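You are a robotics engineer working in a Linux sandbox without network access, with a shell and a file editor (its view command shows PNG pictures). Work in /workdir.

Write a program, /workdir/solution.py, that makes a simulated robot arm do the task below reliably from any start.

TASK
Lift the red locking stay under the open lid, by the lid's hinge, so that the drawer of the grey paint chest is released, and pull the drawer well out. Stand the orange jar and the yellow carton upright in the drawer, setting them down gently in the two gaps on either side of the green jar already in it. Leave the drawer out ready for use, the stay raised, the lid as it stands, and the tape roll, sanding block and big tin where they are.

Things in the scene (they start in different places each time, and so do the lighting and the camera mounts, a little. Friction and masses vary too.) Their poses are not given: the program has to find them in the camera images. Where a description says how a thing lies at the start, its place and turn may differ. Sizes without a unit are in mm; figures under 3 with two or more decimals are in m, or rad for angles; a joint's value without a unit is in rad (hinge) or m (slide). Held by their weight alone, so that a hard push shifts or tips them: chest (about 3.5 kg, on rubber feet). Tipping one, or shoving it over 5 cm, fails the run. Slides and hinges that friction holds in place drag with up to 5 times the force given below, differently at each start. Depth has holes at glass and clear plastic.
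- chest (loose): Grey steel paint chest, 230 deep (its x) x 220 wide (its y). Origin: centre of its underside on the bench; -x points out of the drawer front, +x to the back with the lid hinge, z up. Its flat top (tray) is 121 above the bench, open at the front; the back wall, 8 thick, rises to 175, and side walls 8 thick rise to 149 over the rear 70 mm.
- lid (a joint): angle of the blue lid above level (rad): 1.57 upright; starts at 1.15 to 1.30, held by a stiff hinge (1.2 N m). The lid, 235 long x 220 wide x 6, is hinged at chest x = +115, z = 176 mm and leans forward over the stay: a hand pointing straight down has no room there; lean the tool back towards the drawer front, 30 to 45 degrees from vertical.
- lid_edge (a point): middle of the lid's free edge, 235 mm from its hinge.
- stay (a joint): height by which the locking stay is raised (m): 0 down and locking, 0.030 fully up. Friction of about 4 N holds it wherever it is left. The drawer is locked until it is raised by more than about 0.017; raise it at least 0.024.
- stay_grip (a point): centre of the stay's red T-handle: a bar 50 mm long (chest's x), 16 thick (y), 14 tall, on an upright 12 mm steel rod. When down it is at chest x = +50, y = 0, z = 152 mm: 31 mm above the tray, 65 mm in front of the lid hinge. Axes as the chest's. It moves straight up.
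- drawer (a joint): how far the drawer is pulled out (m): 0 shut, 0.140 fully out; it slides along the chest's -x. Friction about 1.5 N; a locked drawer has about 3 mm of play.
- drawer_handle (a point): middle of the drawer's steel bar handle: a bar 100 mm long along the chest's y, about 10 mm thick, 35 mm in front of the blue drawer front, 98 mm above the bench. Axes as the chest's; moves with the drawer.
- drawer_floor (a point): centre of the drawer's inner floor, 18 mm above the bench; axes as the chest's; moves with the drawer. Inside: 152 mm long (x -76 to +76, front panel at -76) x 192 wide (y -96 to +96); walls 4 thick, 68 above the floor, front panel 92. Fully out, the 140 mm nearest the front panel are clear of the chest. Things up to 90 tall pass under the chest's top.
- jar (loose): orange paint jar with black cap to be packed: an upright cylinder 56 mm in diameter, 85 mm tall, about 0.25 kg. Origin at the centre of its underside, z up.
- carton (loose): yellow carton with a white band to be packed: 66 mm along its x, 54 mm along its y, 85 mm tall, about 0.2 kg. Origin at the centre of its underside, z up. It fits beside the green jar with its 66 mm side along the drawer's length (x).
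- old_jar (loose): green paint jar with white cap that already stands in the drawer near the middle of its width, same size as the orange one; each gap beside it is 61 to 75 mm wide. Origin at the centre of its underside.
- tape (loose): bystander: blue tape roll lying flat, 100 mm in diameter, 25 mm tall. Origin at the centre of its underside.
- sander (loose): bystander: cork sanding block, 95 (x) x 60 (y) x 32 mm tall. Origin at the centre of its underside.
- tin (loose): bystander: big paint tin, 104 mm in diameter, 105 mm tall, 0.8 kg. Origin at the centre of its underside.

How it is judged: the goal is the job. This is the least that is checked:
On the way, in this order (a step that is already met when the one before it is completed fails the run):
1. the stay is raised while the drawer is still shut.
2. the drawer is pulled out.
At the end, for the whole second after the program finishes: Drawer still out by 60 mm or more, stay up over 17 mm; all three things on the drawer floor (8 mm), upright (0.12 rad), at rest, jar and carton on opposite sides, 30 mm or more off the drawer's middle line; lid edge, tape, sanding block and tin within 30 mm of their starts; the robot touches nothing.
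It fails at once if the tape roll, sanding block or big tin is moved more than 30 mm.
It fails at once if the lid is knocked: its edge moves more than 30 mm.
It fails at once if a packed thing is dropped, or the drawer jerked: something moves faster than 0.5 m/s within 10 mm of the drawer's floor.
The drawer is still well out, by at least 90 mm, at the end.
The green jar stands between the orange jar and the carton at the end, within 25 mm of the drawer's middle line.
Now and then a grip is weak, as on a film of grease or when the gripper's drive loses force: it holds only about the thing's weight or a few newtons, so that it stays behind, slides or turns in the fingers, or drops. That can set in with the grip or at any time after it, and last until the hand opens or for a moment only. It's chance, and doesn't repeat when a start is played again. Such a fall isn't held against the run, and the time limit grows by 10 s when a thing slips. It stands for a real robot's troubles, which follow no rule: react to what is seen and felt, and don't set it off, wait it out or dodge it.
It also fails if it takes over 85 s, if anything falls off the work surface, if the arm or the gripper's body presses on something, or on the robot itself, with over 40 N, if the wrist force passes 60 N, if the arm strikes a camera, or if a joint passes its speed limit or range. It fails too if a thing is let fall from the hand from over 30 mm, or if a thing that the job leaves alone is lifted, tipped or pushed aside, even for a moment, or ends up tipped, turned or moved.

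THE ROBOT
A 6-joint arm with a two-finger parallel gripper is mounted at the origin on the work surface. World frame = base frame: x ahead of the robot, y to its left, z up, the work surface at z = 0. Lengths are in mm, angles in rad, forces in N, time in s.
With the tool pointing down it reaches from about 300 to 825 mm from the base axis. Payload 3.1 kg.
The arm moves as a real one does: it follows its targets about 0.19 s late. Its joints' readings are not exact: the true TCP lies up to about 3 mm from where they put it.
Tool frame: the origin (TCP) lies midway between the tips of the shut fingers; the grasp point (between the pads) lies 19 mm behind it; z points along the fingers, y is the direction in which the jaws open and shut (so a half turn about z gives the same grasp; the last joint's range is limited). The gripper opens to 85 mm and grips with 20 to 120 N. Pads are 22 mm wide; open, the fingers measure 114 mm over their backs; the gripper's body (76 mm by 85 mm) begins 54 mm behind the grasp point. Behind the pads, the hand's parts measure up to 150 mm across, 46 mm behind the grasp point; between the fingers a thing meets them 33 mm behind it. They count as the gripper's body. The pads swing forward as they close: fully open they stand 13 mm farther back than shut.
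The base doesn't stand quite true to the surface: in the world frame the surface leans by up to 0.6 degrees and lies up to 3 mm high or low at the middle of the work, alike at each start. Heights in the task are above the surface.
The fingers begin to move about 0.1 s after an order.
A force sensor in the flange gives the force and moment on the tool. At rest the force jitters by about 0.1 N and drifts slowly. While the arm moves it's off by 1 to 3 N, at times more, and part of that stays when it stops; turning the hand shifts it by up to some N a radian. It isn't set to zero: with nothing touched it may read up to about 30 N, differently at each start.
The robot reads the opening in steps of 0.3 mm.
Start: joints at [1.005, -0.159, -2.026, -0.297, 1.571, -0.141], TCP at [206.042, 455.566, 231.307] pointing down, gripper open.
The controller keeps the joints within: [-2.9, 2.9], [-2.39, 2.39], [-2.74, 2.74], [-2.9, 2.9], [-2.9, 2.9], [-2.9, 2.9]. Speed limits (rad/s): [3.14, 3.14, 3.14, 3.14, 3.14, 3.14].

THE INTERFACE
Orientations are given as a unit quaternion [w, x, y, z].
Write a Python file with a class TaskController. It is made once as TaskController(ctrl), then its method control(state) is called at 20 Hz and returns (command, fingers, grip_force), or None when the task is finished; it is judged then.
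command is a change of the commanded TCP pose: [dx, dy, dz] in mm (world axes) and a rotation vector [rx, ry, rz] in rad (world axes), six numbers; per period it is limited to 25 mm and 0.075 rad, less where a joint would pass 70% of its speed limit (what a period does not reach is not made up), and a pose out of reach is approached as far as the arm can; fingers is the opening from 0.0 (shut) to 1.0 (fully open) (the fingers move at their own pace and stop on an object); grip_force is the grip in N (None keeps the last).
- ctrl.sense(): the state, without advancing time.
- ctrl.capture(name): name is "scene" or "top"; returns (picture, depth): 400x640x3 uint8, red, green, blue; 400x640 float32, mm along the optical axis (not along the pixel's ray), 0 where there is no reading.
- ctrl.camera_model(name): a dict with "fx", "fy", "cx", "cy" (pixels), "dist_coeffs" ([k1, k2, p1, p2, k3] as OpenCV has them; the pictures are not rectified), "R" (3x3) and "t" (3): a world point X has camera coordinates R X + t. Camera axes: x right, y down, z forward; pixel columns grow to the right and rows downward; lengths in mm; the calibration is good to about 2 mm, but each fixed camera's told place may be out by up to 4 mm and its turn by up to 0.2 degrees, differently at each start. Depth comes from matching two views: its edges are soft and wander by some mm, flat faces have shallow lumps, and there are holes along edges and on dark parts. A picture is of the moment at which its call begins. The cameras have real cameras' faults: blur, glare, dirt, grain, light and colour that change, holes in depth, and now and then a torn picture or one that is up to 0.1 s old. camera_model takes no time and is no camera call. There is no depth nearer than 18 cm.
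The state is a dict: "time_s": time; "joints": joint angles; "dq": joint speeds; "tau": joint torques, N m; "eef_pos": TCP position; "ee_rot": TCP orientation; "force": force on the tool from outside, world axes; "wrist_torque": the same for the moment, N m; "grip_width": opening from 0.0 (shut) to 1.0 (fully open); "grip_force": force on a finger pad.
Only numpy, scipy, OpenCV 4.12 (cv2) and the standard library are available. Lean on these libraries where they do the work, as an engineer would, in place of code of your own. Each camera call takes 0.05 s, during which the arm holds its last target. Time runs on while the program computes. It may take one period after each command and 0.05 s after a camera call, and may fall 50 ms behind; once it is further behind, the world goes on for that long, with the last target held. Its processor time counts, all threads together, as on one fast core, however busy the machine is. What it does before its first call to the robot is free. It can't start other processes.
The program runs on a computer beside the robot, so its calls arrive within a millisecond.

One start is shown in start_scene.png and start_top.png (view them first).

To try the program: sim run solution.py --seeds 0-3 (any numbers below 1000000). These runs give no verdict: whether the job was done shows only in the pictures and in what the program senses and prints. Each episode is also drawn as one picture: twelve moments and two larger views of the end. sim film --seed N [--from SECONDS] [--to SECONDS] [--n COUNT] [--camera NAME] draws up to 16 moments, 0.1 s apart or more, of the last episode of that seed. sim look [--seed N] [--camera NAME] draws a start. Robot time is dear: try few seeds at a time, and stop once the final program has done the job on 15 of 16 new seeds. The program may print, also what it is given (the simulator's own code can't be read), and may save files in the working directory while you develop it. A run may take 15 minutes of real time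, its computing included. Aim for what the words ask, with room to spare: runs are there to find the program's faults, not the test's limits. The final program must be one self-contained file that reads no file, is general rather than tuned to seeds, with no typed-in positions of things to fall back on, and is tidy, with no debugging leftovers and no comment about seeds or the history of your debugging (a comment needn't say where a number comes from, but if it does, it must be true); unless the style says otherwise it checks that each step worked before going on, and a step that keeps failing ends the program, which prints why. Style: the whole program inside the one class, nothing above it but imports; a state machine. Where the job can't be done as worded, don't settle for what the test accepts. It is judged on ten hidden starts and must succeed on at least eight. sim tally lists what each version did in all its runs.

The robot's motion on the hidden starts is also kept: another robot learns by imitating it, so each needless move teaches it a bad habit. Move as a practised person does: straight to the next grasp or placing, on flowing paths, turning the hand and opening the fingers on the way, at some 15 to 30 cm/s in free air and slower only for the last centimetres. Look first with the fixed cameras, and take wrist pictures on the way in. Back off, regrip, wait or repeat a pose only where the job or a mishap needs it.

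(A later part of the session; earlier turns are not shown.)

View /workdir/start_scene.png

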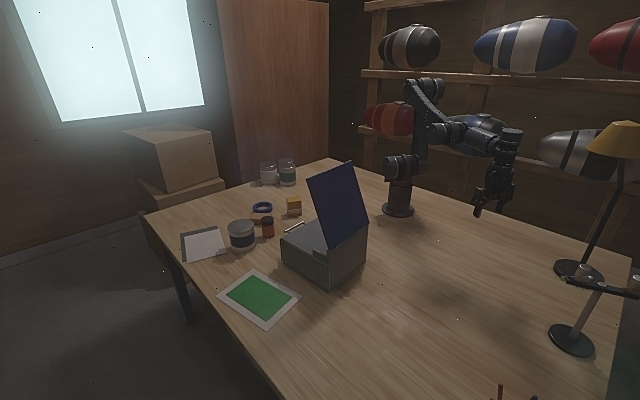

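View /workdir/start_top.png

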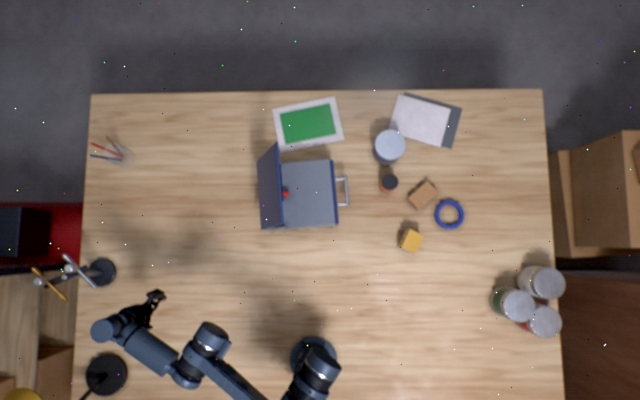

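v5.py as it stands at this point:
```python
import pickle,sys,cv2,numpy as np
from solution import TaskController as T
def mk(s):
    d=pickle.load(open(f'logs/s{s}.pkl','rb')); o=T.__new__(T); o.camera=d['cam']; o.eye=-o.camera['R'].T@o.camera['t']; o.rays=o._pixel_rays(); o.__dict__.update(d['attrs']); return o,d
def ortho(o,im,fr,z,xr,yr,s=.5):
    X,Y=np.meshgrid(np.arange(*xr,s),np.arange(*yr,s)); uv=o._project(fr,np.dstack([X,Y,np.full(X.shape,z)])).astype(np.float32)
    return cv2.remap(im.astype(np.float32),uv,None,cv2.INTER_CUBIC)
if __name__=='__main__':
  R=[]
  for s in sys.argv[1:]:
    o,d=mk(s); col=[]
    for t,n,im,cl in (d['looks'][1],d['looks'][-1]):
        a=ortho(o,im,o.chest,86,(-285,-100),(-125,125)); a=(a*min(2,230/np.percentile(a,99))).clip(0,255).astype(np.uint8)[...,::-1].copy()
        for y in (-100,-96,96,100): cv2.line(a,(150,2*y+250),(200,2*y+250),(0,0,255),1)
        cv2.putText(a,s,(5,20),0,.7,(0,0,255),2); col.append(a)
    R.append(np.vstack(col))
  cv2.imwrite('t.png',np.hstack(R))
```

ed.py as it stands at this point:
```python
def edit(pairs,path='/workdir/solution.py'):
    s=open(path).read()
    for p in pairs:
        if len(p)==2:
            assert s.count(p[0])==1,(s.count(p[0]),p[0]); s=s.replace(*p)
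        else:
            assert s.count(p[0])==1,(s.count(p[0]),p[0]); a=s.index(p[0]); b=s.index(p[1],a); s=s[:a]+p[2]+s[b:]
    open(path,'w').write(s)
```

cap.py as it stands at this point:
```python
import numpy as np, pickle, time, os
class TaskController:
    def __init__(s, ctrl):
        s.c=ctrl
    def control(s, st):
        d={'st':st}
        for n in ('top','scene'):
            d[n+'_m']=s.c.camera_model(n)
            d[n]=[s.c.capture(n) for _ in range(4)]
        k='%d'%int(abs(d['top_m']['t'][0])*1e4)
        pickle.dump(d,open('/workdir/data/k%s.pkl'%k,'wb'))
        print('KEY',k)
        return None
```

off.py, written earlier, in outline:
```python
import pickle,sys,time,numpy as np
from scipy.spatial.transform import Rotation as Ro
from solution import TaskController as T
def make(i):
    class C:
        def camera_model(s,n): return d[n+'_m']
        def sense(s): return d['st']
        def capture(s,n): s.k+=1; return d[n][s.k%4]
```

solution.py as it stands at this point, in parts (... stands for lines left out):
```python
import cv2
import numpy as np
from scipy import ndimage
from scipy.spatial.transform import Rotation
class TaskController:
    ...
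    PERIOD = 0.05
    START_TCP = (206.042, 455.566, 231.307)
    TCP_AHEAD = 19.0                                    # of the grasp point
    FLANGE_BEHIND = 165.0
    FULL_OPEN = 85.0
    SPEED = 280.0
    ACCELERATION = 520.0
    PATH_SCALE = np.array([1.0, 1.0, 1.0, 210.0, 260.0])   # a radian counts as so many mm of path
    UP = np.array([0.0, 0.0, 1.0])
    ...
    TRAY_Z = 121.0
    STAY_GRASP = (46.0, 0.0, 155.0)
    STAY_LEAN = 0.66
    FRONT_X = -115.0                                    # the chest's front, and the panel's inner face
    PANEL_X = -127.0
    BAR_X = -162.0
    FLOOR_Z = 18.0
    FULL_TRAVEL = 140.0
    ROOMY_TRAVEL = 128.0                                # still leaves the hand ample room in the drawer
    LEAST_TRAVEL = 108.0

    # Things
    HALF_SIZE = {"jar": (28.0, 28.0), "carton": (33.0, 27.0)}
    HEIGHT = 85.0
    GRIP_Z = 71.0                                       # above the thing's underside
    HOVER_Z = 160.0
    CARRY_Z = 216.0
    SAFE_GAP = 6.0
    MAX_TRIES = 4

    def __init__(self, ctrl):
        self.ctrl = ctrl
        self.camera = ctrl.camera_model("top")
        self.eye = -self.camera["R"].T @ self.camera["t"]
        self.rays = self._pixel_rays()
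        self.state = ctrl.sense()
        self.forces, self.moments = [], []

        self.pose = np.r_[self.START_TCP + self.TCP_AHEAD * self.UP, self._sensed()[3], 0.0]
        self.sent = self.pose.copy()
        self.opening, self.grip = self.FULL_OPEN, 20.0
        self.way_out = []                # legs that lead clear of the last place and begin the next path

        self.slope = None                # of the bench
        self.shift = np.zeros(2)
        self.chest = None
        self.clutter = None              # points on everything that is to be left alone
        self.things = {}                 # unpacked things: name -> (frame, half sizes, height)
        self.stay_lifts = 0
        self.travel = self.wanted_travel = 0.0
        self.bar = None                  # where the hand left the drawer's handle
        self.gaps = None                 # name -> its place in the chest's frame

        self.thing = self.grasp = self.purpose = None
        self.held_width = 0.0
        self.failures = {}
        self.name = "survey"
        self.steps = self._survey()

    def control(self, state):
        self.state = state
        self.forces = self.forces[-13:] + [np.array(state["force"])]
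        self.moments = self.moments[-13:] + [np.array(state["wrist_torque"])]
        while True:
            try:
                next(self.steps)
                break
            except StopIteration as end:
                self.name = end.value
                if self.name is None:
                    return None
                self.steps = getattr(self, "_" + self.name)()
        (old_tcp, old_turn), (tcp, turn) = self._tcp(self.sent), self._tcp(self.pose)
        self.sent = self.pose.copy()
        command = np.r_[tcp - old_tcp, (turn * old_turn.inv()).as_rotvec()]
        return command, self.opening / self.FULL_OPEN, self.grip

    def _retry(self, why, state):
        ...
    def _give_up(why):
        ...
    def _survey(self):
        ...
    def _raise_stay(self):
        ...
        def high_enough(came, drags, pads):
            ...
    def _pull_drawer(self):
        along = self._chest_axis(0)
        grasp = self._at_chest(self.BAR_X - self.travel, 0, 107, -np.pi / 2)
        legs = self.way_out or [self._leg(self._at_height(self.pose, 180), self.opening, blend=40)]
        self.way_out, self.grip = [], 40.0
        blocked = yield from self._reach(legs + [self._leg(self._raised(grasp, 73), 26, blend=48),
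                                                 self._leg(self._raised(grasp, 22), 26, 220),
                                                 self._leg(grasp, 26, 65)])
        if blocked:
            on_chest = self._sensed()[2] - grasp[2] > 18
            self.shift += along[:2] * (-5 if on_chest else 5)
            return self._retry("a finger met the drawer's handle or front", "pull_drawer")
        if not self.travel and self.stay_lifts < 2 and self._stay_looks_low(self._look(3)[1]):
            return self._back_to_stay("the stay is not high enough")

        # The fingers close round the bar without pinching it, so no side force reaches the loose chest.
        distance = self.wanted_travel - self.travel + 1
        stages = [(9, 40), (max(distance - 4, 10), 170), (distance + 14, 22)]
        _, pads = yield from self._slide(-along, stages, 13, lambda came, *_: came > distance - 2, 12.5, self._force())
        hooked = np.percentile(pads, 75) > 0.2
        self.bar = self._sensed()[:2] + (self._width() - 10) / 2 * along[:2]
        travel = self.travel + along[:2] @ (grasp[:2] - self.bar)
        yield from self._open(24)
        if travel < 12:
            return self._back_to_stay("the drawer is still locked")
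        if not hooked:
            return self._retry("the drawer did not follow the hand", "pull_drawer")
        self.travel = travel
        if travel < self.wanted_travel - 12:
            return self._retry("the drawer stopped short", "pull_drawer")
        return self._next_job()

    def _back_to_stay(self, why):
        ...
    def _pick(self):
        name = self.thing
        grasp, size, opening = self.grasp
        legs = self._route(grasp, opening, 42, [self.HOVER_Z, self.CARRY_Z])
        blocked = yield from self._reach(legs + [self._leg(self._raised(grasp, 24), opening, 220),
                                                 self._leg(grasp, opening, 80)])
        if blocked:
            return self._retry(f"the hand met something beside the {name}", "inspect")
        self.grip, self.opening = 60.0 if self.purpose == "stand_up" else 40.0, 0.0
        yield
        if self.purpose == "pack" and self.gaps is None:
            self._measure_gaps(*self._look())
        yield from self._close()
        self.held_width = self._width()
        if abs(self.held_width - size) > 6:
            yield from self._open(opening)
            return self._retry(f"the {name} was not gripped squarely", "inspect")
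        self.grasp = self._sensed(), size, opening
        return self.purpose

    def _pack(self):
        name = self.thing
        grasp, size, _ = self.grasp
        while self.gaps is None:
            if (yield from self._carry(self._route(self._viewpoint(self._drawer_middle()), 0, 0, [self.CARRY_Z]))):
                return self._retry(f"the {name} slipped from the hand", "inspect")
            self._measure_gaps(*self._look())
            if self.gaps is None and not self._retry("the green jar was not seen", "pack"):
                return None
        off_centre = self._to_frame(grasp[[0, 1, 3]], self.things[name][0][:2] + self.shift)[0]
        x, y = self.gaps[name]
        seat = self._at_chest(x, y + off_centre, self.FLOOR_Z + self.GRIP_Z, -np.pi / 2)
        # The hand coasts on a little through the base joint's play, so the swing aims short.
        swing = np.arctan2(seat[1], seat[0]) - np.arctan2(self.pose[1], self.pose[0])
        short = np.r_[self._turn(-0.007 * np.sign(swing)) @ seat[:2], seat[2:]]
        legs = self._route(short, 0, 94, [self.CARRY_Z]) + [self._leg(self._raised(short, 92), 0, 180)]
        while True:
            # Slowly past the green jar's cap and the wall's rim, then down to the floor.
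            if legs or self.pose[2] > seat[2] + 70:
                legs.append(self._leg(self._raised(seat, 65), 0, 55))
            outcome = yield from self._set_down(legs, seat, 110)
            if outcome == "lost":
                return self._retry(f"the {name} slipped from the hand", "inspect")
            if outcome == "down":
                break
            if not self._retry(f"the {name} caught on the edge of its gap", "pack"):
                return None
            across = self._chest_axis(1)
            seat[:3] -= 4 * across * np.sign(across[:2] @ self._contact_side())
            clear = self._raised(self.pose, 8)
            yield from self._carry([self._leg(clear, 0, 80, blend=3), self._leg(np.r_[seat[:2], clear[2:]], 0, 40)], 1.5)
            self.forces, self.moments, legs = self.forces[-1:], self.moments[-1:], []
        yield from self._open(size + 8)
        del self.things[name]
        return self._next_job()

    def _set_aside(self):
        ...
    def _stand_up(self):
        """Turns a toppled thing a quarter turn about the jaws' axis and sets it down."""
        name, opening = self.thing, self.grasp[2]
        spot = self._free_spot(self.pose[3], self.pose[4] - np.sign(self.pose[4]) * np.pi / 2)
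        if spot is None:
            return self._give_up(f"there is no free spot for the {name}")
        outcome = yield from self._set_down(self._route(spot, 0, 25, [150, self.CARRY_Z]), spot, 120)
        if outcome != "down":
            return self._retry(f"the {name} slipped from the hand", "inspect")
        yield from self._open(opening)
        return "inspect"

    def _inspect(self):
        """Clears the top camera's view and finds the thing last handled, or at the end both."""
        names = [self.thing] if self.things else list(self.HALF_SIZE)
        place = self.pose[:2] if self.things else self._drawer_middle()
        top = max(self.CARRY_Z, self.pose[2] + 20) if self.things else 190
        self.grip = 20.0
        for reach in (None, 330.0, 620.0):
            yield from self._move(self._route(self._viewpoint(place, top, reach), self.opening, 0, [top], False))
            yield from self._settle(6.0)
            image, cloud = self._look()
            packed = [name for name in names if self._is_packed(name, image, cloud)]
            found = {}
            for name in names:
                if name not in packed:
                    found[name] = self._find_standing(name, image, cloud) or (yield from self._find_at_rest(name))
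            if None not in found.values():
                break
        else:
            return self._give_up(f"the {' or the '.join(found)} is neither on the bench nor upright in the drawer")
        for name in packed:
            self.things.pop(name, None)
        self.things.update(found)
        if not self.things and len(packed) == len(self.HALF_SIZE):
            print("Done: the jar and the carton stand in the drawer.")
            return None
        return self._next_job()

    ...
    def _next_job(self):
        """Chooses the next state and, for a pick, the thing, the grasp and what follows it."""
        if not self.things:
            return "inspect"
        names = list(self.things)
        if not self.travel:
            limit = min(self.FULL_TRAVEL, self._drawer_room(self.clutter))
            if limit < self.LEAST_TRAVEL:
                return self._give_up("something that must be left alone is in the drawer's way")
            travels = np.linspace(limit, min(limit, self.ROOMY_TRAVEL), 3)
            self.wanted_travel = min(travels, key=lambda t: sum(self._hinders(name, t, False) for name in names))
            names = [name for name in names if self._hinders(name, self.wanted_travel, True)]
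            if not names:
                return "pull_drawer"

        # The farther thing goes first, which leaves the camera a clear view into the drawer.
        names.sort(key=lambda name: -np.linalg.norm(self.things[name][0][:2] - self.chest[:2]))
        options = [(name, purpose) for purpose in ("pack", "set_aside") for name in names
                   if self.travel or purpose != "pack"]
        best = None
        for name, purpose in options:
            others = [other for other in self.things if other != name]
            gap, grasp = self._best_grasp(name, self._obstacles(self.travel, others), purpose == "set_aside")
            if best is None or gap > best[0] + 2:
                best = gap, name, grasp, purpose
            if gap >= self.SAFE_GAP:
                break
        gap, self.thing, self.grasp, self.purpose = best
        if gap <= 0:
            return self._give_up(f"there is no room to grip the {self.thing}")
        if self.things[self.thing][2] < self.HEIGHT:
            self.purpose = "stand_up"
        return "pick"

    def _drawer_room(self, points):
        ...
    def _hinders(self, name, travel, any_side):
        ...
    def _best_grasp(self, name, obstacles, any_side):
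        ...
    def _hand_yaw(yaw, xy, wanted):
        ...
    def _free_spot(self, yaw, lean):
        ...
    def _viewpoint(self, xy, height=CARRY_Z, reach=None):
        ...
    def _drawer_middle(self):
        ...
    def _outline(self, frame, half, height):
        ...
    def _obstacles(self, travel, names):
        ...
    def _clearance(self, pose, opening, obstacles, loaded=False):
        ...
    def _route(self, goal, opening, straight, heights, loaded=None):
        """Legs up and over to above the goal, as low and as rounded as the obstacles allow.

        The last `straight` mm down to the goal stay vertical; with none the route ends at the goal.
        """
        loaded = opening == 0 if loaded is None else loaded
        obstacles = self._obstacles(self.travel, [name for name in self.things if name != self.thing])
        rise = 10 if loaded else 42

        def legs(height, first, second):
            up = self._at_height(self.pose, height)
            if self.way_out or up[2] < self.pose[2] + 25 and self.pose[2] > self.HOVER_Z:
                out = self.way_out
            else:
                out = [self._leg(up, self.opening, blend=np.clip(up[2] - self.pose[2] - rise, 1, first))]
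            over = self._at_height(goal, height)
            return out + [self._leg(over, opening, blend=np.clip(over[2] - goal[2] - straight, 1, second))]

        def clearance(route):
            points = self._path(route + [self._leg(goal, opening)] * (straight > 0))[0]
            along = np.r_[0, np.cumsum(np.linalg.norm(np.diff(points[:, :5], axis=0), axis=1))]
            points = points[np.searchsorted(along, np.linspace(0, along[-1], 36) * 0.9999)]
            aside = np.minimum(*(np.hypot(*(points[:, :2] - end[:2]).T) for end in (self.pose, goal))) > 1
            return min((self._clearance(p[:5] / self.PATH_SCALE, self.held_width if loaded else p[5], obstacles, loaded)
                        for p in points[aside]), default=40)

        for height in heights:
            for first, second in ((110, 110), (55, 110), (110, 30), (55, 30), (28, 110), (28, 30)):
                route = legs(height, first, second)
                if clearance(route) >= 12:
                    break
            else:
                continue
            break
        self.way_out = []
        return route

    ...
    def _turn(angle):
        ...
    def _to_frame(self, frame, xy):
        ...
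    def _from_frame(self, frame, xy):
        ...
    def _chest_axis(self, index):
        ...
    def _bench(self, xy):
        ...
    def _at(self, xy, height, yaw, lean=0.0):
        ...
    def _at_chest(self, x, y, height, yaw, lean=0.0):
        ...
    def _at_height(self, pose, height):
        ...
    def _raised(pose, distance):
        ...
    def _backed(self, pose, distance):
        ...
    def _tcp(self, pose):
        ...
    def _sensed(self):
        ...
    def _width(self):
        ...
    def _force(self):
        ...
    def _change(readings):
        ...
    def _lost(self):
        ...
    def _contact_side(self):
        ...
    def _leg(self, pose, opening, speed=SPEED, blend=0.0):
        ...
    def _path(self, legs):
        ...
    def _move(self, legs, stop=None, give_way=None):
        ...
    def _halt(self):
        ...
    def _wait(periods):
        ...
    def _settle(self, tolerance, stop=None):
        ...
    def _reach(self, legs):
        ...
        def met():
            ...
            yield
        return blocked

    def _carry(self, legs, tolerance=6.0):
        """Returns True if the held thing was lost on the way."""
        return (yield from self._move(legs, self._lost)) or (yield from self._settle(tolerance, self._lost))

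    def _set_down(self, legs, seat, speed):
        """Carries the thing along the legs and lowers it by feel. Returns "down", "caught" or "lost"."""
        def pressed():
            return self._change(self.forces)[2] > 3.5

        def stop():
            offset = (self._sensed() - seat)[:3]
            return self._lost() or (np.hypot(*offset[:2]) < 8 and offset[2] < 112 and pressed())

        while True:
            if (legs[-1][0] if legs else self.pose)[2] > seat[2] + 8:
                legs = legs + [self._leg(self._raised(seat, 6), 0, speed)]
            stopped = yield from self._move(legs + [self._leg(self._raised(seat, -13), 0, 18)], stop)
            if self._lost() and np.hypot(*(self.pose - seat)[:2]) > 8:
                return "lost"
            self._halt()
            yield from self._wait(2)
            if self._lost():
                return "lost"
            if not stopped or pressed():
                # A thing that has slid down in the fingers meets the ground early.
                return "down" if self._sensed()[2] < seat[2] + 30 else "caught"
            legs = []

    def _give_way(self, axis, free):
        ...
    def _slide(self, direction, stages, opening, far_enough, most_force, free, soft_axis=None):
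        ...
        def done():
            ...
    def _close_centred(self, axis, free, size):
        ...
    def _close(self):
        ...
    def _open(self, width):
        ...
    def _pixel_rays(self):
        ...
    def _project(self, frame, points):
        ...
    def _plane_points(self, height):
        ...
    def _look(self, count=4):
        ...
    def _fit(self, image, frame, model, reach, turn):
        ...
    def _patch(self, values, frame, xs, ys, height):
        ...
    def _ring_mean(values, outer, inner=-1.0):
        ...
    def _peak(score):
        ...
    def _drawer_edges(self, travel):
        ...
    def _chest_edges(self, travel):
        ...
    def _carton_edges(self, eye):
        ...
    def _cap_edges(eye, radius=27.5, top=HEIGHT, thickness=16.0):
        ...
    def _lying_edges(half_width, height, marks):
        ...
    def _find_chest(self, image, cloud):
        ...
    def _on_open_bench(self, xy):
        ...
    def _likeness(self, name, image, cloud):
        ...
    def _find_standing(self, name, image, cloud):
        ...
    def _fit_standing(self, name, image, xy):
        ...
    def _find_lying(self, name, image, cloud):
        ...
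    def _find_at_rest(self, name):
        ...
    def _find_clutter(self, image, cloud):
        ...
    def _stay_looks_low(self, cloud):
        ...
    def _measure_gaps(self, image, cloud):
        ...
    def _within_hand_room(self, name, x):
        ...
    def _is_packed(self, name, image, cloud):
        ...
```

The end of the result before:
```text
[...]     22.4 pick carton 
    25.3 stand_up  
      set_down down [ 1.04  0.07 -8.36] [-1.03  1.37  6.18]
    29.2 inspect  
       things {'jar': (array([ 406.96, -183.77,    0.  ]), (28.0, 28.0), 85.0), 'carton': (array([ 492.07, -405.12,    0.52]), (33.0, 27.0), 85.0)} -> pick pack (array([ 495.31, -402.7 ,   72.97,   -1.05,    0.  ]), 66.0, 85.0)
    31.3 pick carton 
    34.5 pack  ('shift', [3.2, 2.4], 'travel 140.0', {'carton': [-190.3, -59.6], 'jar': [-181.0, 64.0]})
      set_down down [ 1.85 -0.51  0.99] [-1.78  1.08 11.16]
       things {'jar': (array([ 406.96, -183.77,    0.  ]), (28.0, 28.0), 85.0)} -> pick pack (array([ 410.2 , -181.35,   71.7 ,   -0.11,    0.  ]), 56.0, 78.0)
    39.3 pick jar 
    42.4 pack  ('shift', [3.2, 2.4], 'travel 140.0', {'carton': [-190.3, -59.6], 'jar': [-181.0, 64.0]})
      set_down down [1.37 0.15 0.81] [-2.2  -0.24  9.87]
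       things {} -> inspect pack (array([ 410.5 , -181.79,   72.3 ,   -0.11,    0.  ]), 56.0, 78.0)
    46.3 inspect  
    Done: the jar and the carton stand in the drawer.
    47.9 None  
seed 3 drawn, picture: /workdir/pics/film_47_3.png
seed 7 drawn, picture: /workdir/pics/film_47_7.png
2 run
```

```bash
cd /workdir; sim film --seed 3 --from 15.5 --to 31 --n 16; cat > v8.py <<'E'
from v5 import *
R=[]
for s in sys.argv[1:]:
    o,d=mk(s); col=[]
    for t,n,im,cl in d['looks'][2:][:6]:
        a=ortho(o,im,np.array([0,0,-np.pi/2]),55,(-80,520),(330,720),2)[::-1]; a=(a*min(2,230/np.percentile(a,99))).clip(0,255).astype(np.uint8)[...,::-1].copy()
        cv2.putText(a,'%s %.1f'%(s,t),(5,20),0,.6,(0,0,255),2); col.append(a)
    R.append(np.hstack(col+[0*a]*(6-len(col))))
cv2.imwrite('t.png',np.vstack(R))
E
python3 v8.py 3 7; python3 ev.py 3 7; ls -t pics | head -2
```

View /workdir/t.png

View /workdir/pics/film_47_3.png

```text
picture: /workdir/pics/part_0_3.png
3: chest moved [-2.4 -0.8  0.0] err jar [-1.7 -3.1] carton [-1.2 -1.1] -1.3deg green [-197.6   -2.1] moved [-0.0 -1.0] gaps jar 2.3/7.7 carton 8.8/7.3 stay 174(82) q3 -2.45 q6 2.52 F rais 20 pull 16 pick 3 pack 4 insp 8 pick 2 stan 10 insp 2 pick 2 pack 10 pick 2 pack 3 insp 8 pick 9 pack 11 insp 2 
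7: chest moved [-0.8 -0.8  0.2] err jar [ 1.1 -1.5] carton [ 0.4 -3.2] -1.1deg green [-190.7    4.6] moved [-0.5 -0.6] gaps jar 5.5/2.9 carton 6.2/12.4 stay 175(84) q3 -2.54 q6 1.57 F rais 22 pull 10 pick 3 pack 3 insp 10 pick 4 pack 5 insp 6 pick 2 stan 5 insp 3 pick 3 pack 12 pick 2 pack 10 insp 2 
part_0_3.png
film_47_7.png
```

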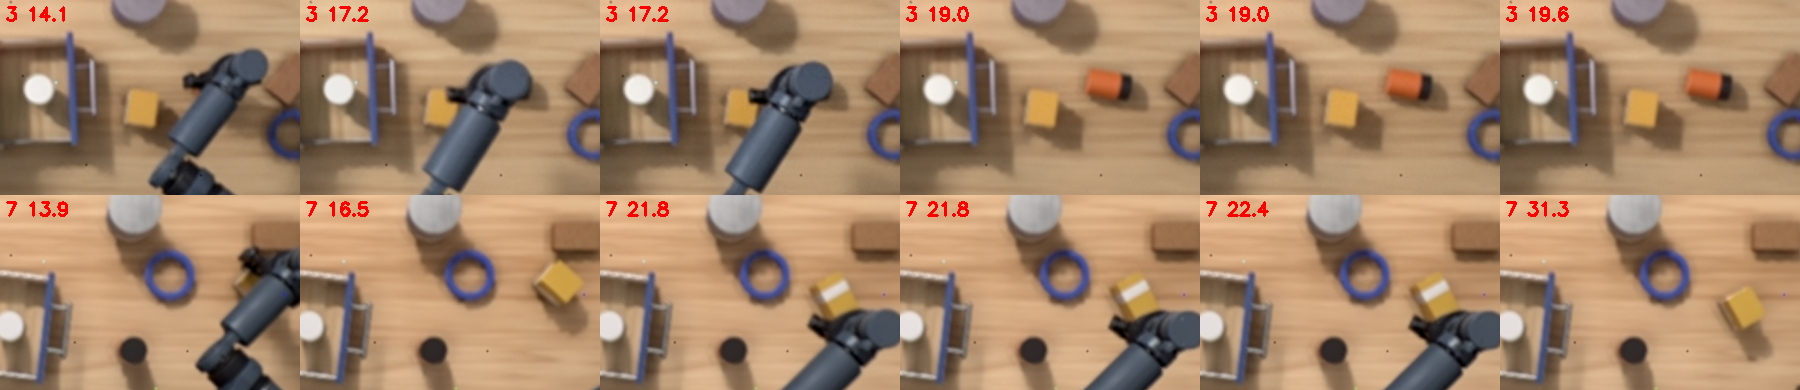

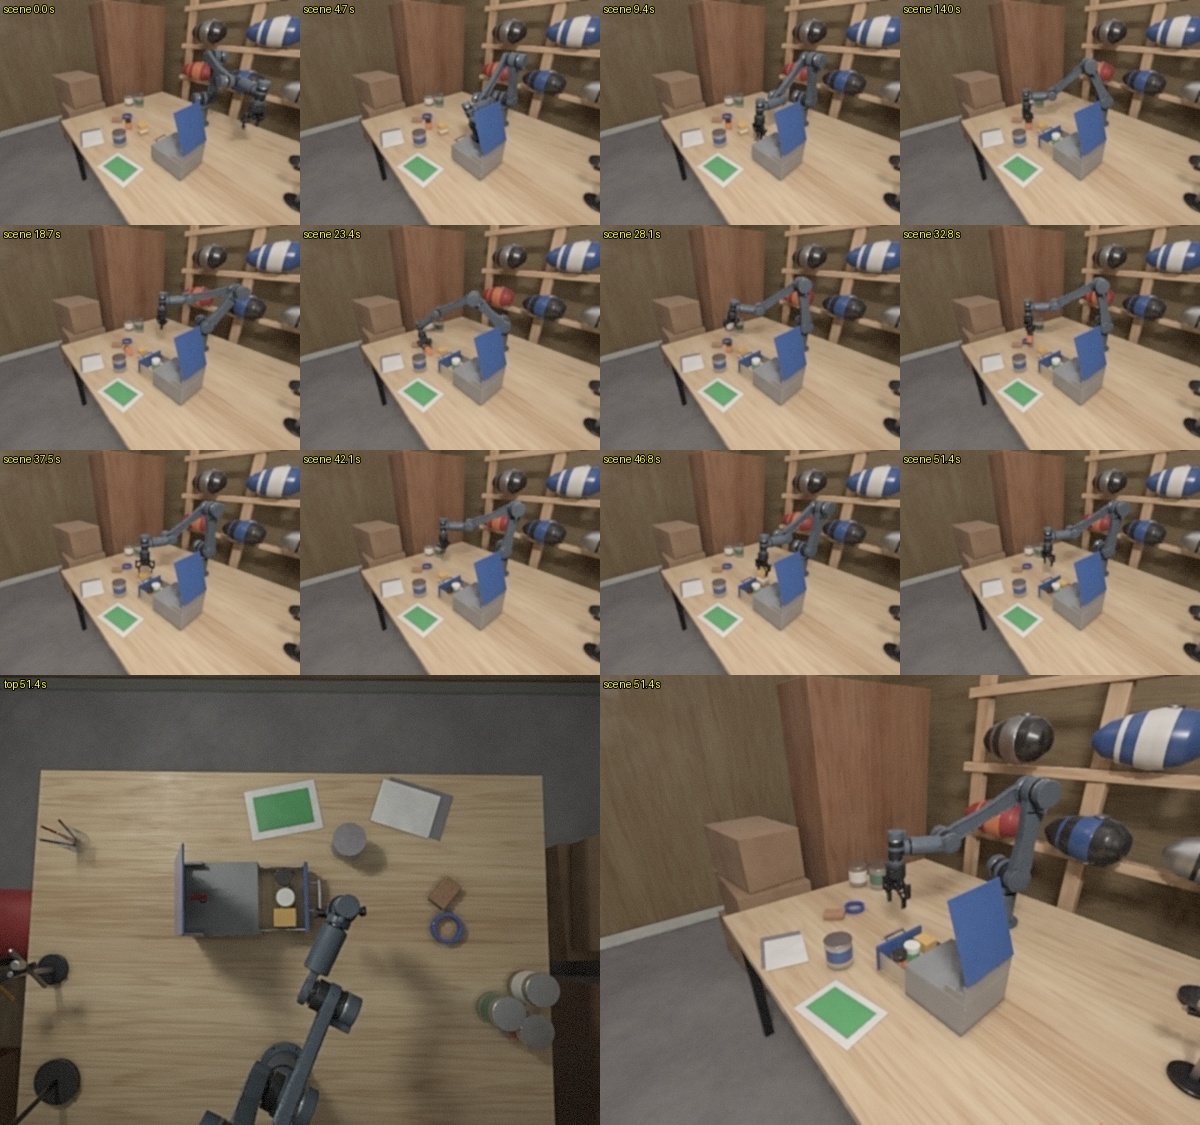

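```bash
cd /workdir; python3 - <<'E'
from ed import edit
edit([
("        self.held_width = 0.0\n","        self.held_width = 0.0\n        self.last_touch = self.pose[:2]  # where the pads last felt something\n        self.picks = 0\n"),
("        while True:\n            try:\n                next(self.steps)","        if state[\"grip_force\"] > 0.5:\n            self.last_touch = self._sensed()[:2]\n        while True:\n            try:\n                next(self.steps)"),
("place = self.pose[:2] if self.things else self._drawer_middle()","place = self.last_touch if self.things else self._drawer_middle()"),
("        if blocked:\n            return self._retry(f\"the hand met something beside","        self.last_touch = grasp[:2]\n        if blocked:\n            return self._retry(f\"the hand met something beside"),
("    def _set_down(self, legs, seat, speed):","    def _set_down(self, legs, seat, speed, beyond=13):"),
("self._leg(self._raised(seat, -13), 0, 18)","self._leg(self._raised(seat, -beyond), 0, 18)"),
("[150, self.CARRY_Z]), spot, 120)","[150, self.CARRY_Z]), spot, 120, 22)"),
("distance = self.wanted_travel - self.travel + 1","distance = self.wanted_travel - self.travel - 1"),
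("        if not self.travel and self.stay_lifts < 2 and self._stay_looks_low(self._look(3)[1]):\n",
 "        self.opening = 19.0\n        yield\n        if not self.travel and self.stay_lifts < 2 and self._stay_looks_low(self._look(3)[1]):\n"),
("rise = 10 if loaded else 42","rise = 10 if loaded else 48"),
("HOVER_Z = 160.0","HOVER_Z = 168.0"),
("        if self.things[self.thing][2] < self.HEIGHT:\n","        self.picks += 1\n        if self.picks > 3 * self.MAX_TRIES:\n            return self._give_up(f\"the {self.thing} is still not packed after many grasps\")\n        if self.things[self.thing][2] < self.HEIGHT:\n"),
])
E
sim run cap.py --seeds 24-55 > o.txt; awk '/^seed/{s=$2;sub(":","",s)} /KEY/{print "mv data/k"$2".pkl data/s"s".pkl"}' o.txt | sh; python3 off.py $(seq 24 55)
cat > v9.py <<'E'
from off import *
from v5 import ortho
import cv2
R=[]
for i in range(24,56):
    o=make(i); im,cl=o._look(); row=[]
    def sh(fr,z,xr,yr,s): a=ortho(o,im,fr,z,xr,yr,s); return (a*min(2,240/np.percentile(a,99))).clip(0,255).astype(np.uint8)[...,::-1].copy()
    a=sh(o.chest,115,(-180,100),(-126,126),1.4)
    P=lambda x,y:(round((x+180)/1.4),round((y+126)/1.4))
    for y in (-110,110): cv2.line(a,P(-100,y),P(-80,y),(0,0,255),1); cv2.line(a,P(10,y),P(30,y),(0,0,255),1)
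    cv2.line(a,P(-115,-20),P(-115,20),(0,0,255),1); cv2.line(a,P(-170,0),P(-150,0),(0,255,0),1); cv2.putText(a,str(i),(70,40),0,.7,(0,255,255),2)
    b=sh(o.things['carton'][0],85,(-45,45),(-54,54),.6); cv2.rectangle(b,(20,45),(130,135),(255,0,0),1)
    c=sh(o.things['jar'][0],85,(-36,36),(-54,54),.6); cv2.circle(c,(60,90),46,(0,255,0),1)
    R.append(np.hstack([x[:180] for x in (a,b,c)]))
cv2.imwrite('t.png',np.vstack([np.hstack(R[i:i+4]) for i in range(0,32,4)]))
E
python3 v9.py
```

View /workdir/t.png

```text
24 cpu 0.22 0.04 nclut 1870 room 197 pull_drawer travel 140 | jar pack yaw 1 open 78.0 gap 40 | carton pack yaw 29 open 85.0 gap 39
25 cpu 0.22 0.03 nclut 1828 room 281 pull_drawer travel 140 | jar pack yaw -3 open 78.0 gap 40 | carton pack yaw -71 open 85.0 gap 31
26 cpu 0.23 0.04 nclut 1906 room 282 pull_drawer travel 140 | jar pack yaw 5 open 78.0 gap 29 | carton pack yaw -41 open 85.0 gap 38
27 cpu 0.23 0.04 nclut 1786 room 195 pull_drawer travel 140 | jar pack yaw -5 open 78.0 gap 29 | carton pack yaw -26 open 85.0 gap 39
28 cpu 0.24 0.03 nclut 1757 room 191 pull_drawer travel 140 | jar pack yaw -11 open 78.0 gap 40 | carton pack yaw 77 open 85.0 gap 40
29 cpu 0.22 0.03 nclut 1983 room 229 pull_drawer travel 140 | jar pack yaw -6 open 78.0 gap 40 | carton pack yaw -60 open 85.0 gap 40
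30 cpu 0.23 0.01 nclut 1969 room 189 pick travel 140 ASIDE jar (array([ 500.6, -142.2,   71.7,    0. ,    0. ]), 56.0, 78.0) -> [ 440.6 -142.2   71.7    0.     0. ] 0.02
31 cpu 0.21 0.03 nclut 1924 room 340 pick travel 140 ASIDE carton (array([ 472.6, -156.3,   71.3,    1. ,    0. ]), 66.0, 85.0) -> [ 367.6 -171.3   71.    -0.     0. ] 0.04
32 cpu 0.24 0.03 nclut 1992 room 411 pick travel 140 ASIDE carton (array([ 401.9, -256.9,   71.7,   -0.6,    0. ]), 66.0, 85.0) -> [ 356.9 -256.9   71.7   -0.1    0. ] 0.01
33 cpu 0.22 0.03 nclut 1909 room 194 pull_drawer travel 140 | jar pack yaw -6 open 78.0 gap 40 | carton pack yaw -35 open 85.0 gap 34
34 cpu 0.24 0.04 nclut 1857 room 382 pull_drawer travel 140 | carton pack yaw 11 open 85.0 gap 40 | jar pack yaw 4 open 78.0 gap 25
35 cpu 0.24 0.04 nclut 1891 room 208 pull_drawer travel 140 | jar pack yaw 11 open 78.0 gap 40 | carton pack yaw 90 open 85.0 gap 40
36 cpu 0.24 0.04 nclut 1916 room 289 pull_drawer travel 140 | carton pack yaw -89 open 85.0 gap 39 | jar pack yaw -2 open 78.0 gap 32
37 cpu 0.24 0.05 nclut 1982 room 288 pull_drawer travel 140 | jar pack yaw 5 open 78.0 gap 16 | carton pack yaw 43 open 85.0 gap 40
38 cpu 0.23 0.03 nclut 1804 room 264 pull_drawer travel 140 | carton pack yaw -18 open 85.0 gap 40 | jar pack yaw 34 open 78.0 gap 14
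39 cpu 0.22 0.04 nclut 1999 room 376 pull_drawer travel 140 | carton pack yaw 67 open 85.0 gap 40 | jar pack yaw -5 open 78.0 gap 39
40 cpu 0.24 0.04 nclut 2018 room 352 pull_drawer travel 140 | carton pack yaw -14 open 85.0 gap 40 | jar pack yaw -11 open 78.0 gap 40
41 cpu 0.23 0.04 nclut 1852 room 249 pull_drawer travel 140 | carton pack yaw -88 open 85.0 gap 40 | jar pack yaw 8 open 78.0 gap 40
42 cpu 0.24 0.03 nclut 1849 room 402 pull_drawer travel 140 | jar pack yaw 5 open 78.0 gap 40 | carton pack yaw -58 open 85.0 gap 40
43 cpu 0.23 0.03 nclut 1995 room 263 pull_drawer travel 128 | carton pack yaw 31 open 85.0 gap 40 | jar pack yaw 54 open 78.0 gap 14
44 cpu 0.24 0.04 nclut 2033 room 277 pull_drawer travel 140 | jar pack yaw 12 open 78.0 gap 40 | carton pack yaw -22 open 85.0 gap 10
45 cpu 0.23 0.03 nclut 1905 room 321 pull_drawer travel 140 | jar pack yaw 8 open 78.0 gap 32 | carton pack yaw 62 open 85.0 gap 40
46 cpu 0.24 0.04 nclut 1830 room 158 pull_drawer travel 140 | jar pack yaw 3 open 78.0 gap 40 | carton pack yaw -65 open 85.0 gap 40
47 cpu 0.25 0.04 nclut 1875 room 343 pull_drawer travel 140 | jar pack yaw -10 open 78.0 gap 40 | carton pack yaw -75 open 85.0 gap 16
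48 cpu 0.23 0.04 nclut 1967 room 217 pull_drawer travel 140 | jar pack yaw 5 open 78.0 gap 40 | carton pack yaw 50 open 85.0 gap 40
49 cpu 0.24 0.04 nclut 1760 room 419 pull_drawer travel 140 | carton pack yaw 27 open 85.0 gap 40 | jar pack yaw 3 open 78.0 gap 36
50 cpu 0.25 0.04 nclut 1716 room 385 pull_drawer travel 140 | carton pack yaw -79 open 85.0 gap 40 | jar pack yaw 12 open 78.0 gap 40
51 cpu 0.24 0.04 nclut 1971 room 300 pull_drawer travel 140 | carton pack yaw -36 open 85.0 gap 40 | jar pack yaw -52 open 78.0 gap 26
52 cpu 0.24 0.04 nclut 1758 room 380 pull_drawer travel 140 | jar pack yaw -13 open 78.0 gap 37 | carton pack yaw 67 open 85.0 gap 40
53 cpu 0.24 0.03 nclut 1792 room 251 pull_drawer travel 134 | carton pack yaw -23 open 85.0 gap 19 | jar pack yaw 71 open 78.0 gap 20
54 cpu 0.23 0.03 nclut 1929 room 483 pull_drawer travel 140 | carton pack yaw -19 open 85.0 gap 40 | jar pack yaw 2 open 78.0 gap 40
55 cpu 0.23 0.04 nclut 1859 room 494 pull_drawer travel 140 | jar pack yaw -7 open 78.0 gap 35 | carton pack yaw -24 open 85.0 gap 40
```

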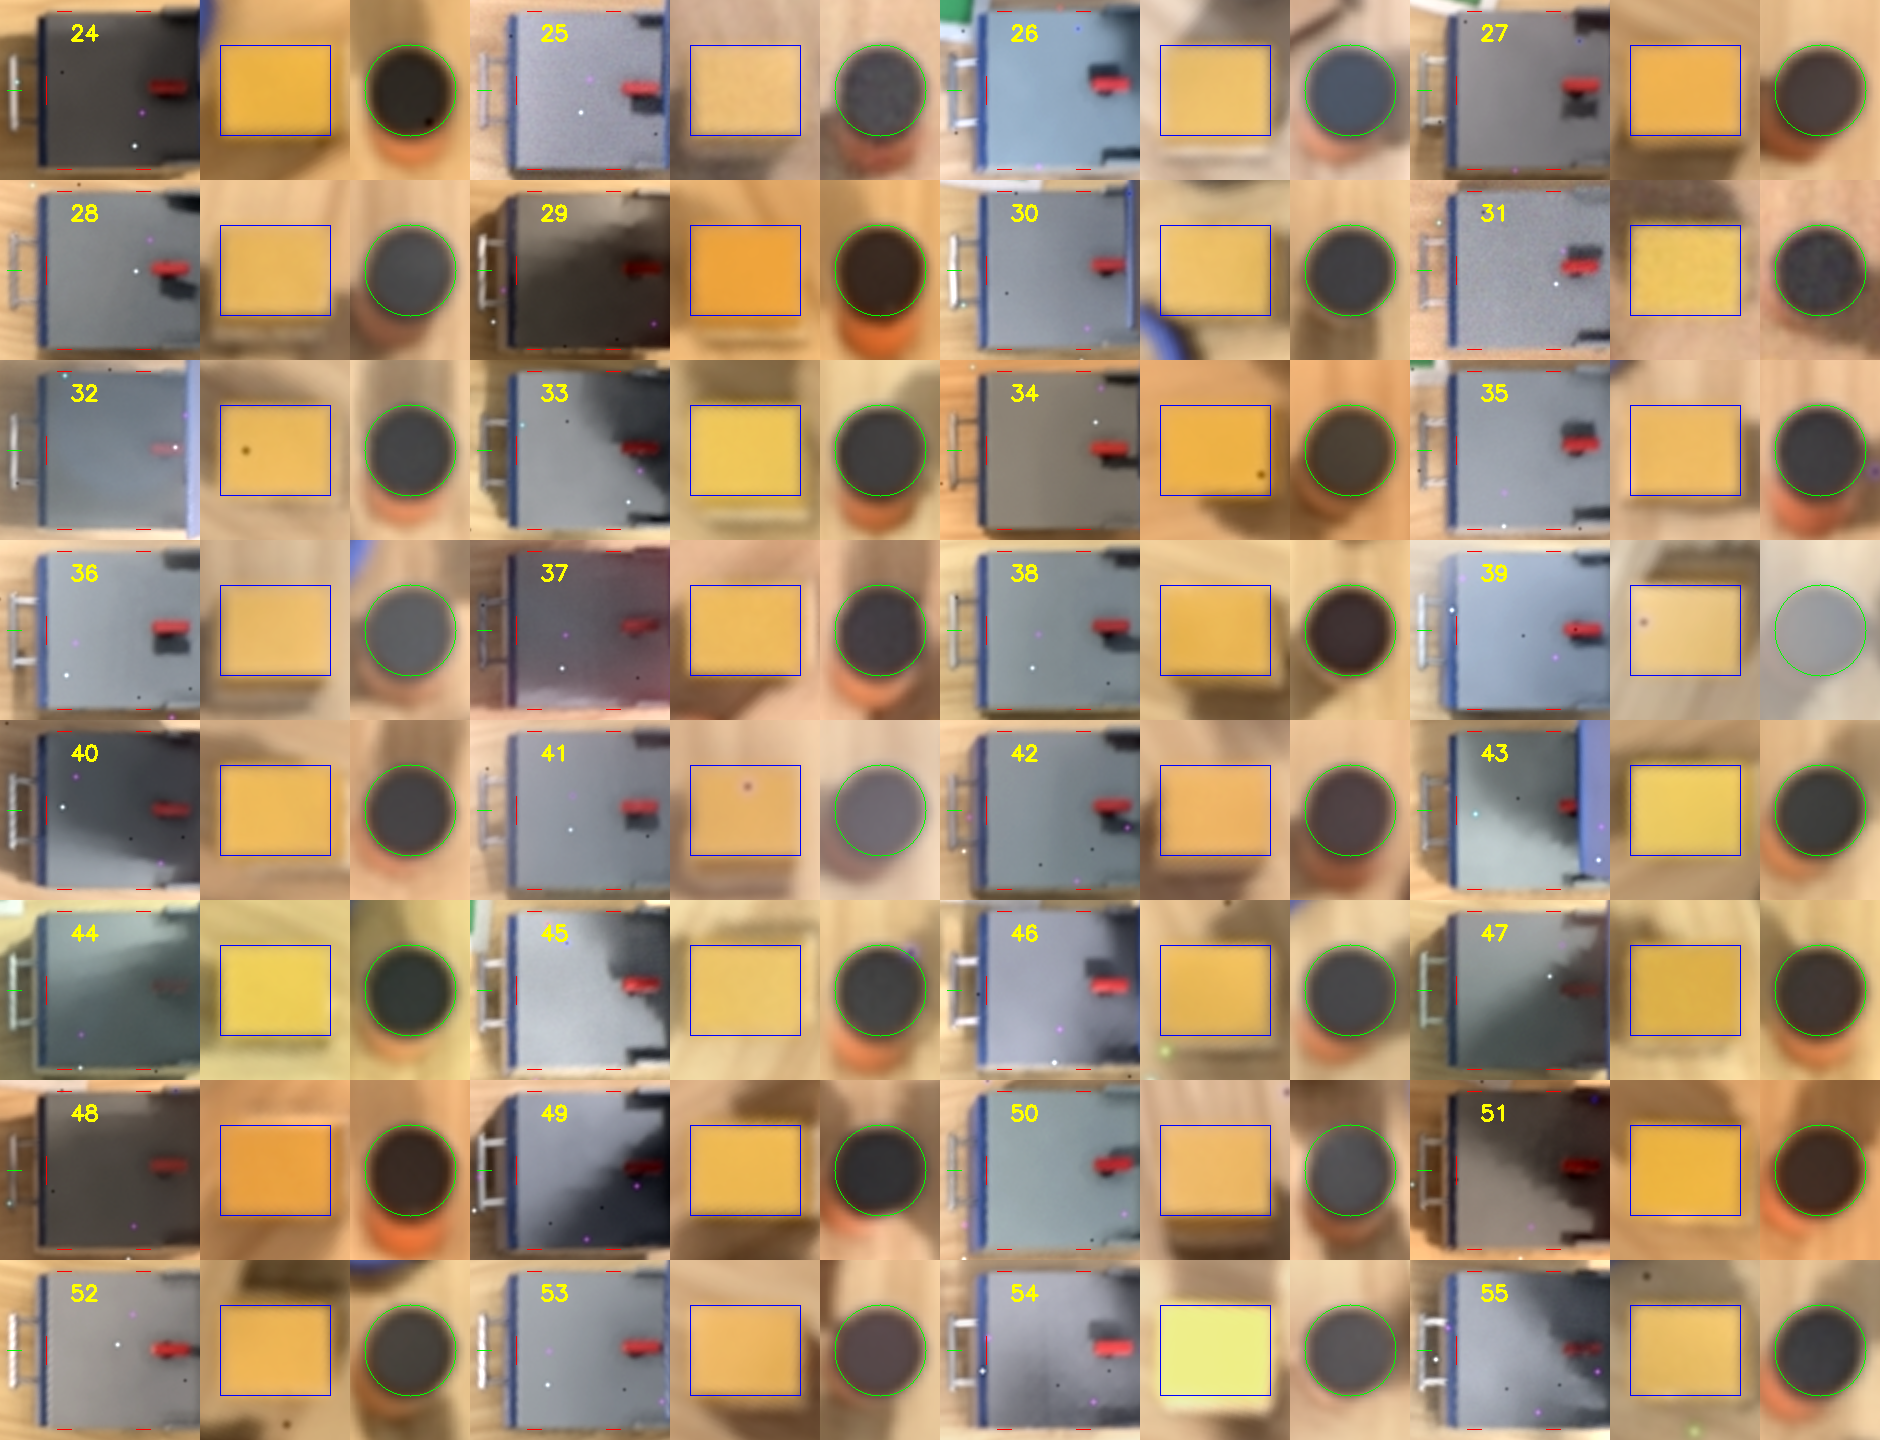

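```bash
cd /workdir; cat > m1.py <<'E'
from off import *
import cv2,itertools
res={'jar':[],'carton':[]}; C=[]
for i in range(56):
    o=make(i); image,cloud=o._look(); C.append(o.chest)
    for name in res:
        height, spots = cloud[..., 2], o._plane_points(85)
        hole = 0.5 * np.isnan(height)
        level = o._ring_mean(((height > 73) & (height < 98)) + hole, 6)
        alone = 1 - o._ring_mean((height > 65) + hole, 15, 12.5)
        sc = np.clip(level + alone - 1, 0, 1) * o._likeness(name, image, cloud) * o._on_open_bench(spots)
        p=o._peak(sc); s2=sc*(np.linalg.norm(spots-spots[p],axis=2)>50); q=o._peak(s2)
        res[name].append((sc[p],level[p],s2[q],i))
np.set_printoptions(precision=2)
for k,v in res.items():
    v=np.array(v); print(k,'lowest score',v[np.argsort(v[:,0])[:3]].tolist(),'\n lowest level',v[:,1].min(),'highest rival',v[np.argsort(-v[:,2])[:3]])
C=np.array(C); print(C.min(0),C.max(0))
worst=[]
for x,y,a in itertools.product((450,550,650),(80,200,345),(76,90,104)):
    o.chest=np.array([x,y,np.radians(a)]); o.pose=np.r_[206,455.6,250.3,1.146,0]; o.opening=85
    g=o._at_chest(*o.STAY_GRASP,0,o.STAY_LEAN); side=np.sign(o._to_frame(o.chest,o.pose[:2])[1])
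    legs=[o._leg(o._at_chest(-75,195*side,295,0,o.STAY_LEAN/2),55,blend=120),o._leg(o._backed(g,100),45,blend=60),o._leg(o._backed(g,22),42,220),o._leg(g,38,80)]
    P=[o.pose.copy() for _ in o._move(legs)]; P=np.array([P[0]]*8+P+[P[-1]]*8)
    from scipy.ndimage import gaussian_filter1d; P=gaussian_filter1d(P,2.2,axis=0)
    u,v=np.meshgrid(np.linspace(0,235,24),np.linspace(-110,110,23)); lid=np.vstack([np.c_[o._from_frame(o.chest,np.c_[115-u.ravel()*np.cos(t),v.ravel()]),176+u.ravel()*np.sin(t)] for t in (1.15,1.3)])
    dm=[];q3=[]
    for p in P:
        q1,q,q5,w,w1=ik(o,p); q3.append(q); z=o._tcp(p)[1].apply([0,0,1])
        pts=[(p[:3]-z*b,r) for b,r in ((0,35),(45,62),(90,50),(150,45),(213,48),(250,45))]+[(w+(w1-w)*t,48) for t in (.33,.66,1)]
        dm.append(min(np.linalg.norm(lid-c,axis=1).min()-r for c,r in pts))
    worst.append((x,y,a,min(dm[:-28]),dm[-1],min(q3)))
W=np.array(worst); print(W[np.argsort(W[:,3])[:4]]); print(W[np.argsort(W[:,5])[:3]])
E
python3 m1.py
```

```text
jar lowest score [[0.6834096312522888, 0.9734513163566589, 0.5796459913253784, 39.0], [0.8407080173492432, 0.8407079577445984, 0.270957350730896, 38.0], [0.8938052654266357, 0.8938053250312805, 0.37908291816711426, 21.0]] 
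 lowest level 0.8407079577445984 highest rival [[ 0.68  0.97  0.58 39.  ]
 [ 1.    1.    0.49 51.  ]
 [ 0.91  0.91  0.49 40.  ]]
carton lowest score [[0.6656064987182617, 1.0, 0.09627114981412888, 11.0], [0.7486201524734497, 1.0, 0.18669414520263672, 19.0], [0.7850830554962158, 1.0, 0.20887355506420135, 39.0]] 
 lowest level 0.9469026327133179 highest rival [[ 1.    1.    0.38 24.  ]
 [ 0.99  1.    0.35 51.  ]
 [ 1.    1.    0.35 29.  ]]
[464.04  59.94   1.35] [638.43 331.45   1.78]
[[450.    80.   104.     9.24  12.67  -2.42]
 [450.   200.   104.    17.1   20.59  -2.4 ]
 [450.   345.   104.    33.55  20.81  -2.34]
 [550.    80.   104.    35.82  16.86  -2.36]]
[[450.   200.    76.    48.21  20.6   -2.5 ]
 [450.    80.    76.    48.05  20.41  -2.47]
 [450.    80.    90.    37.04  20.41  -2.44]]
```

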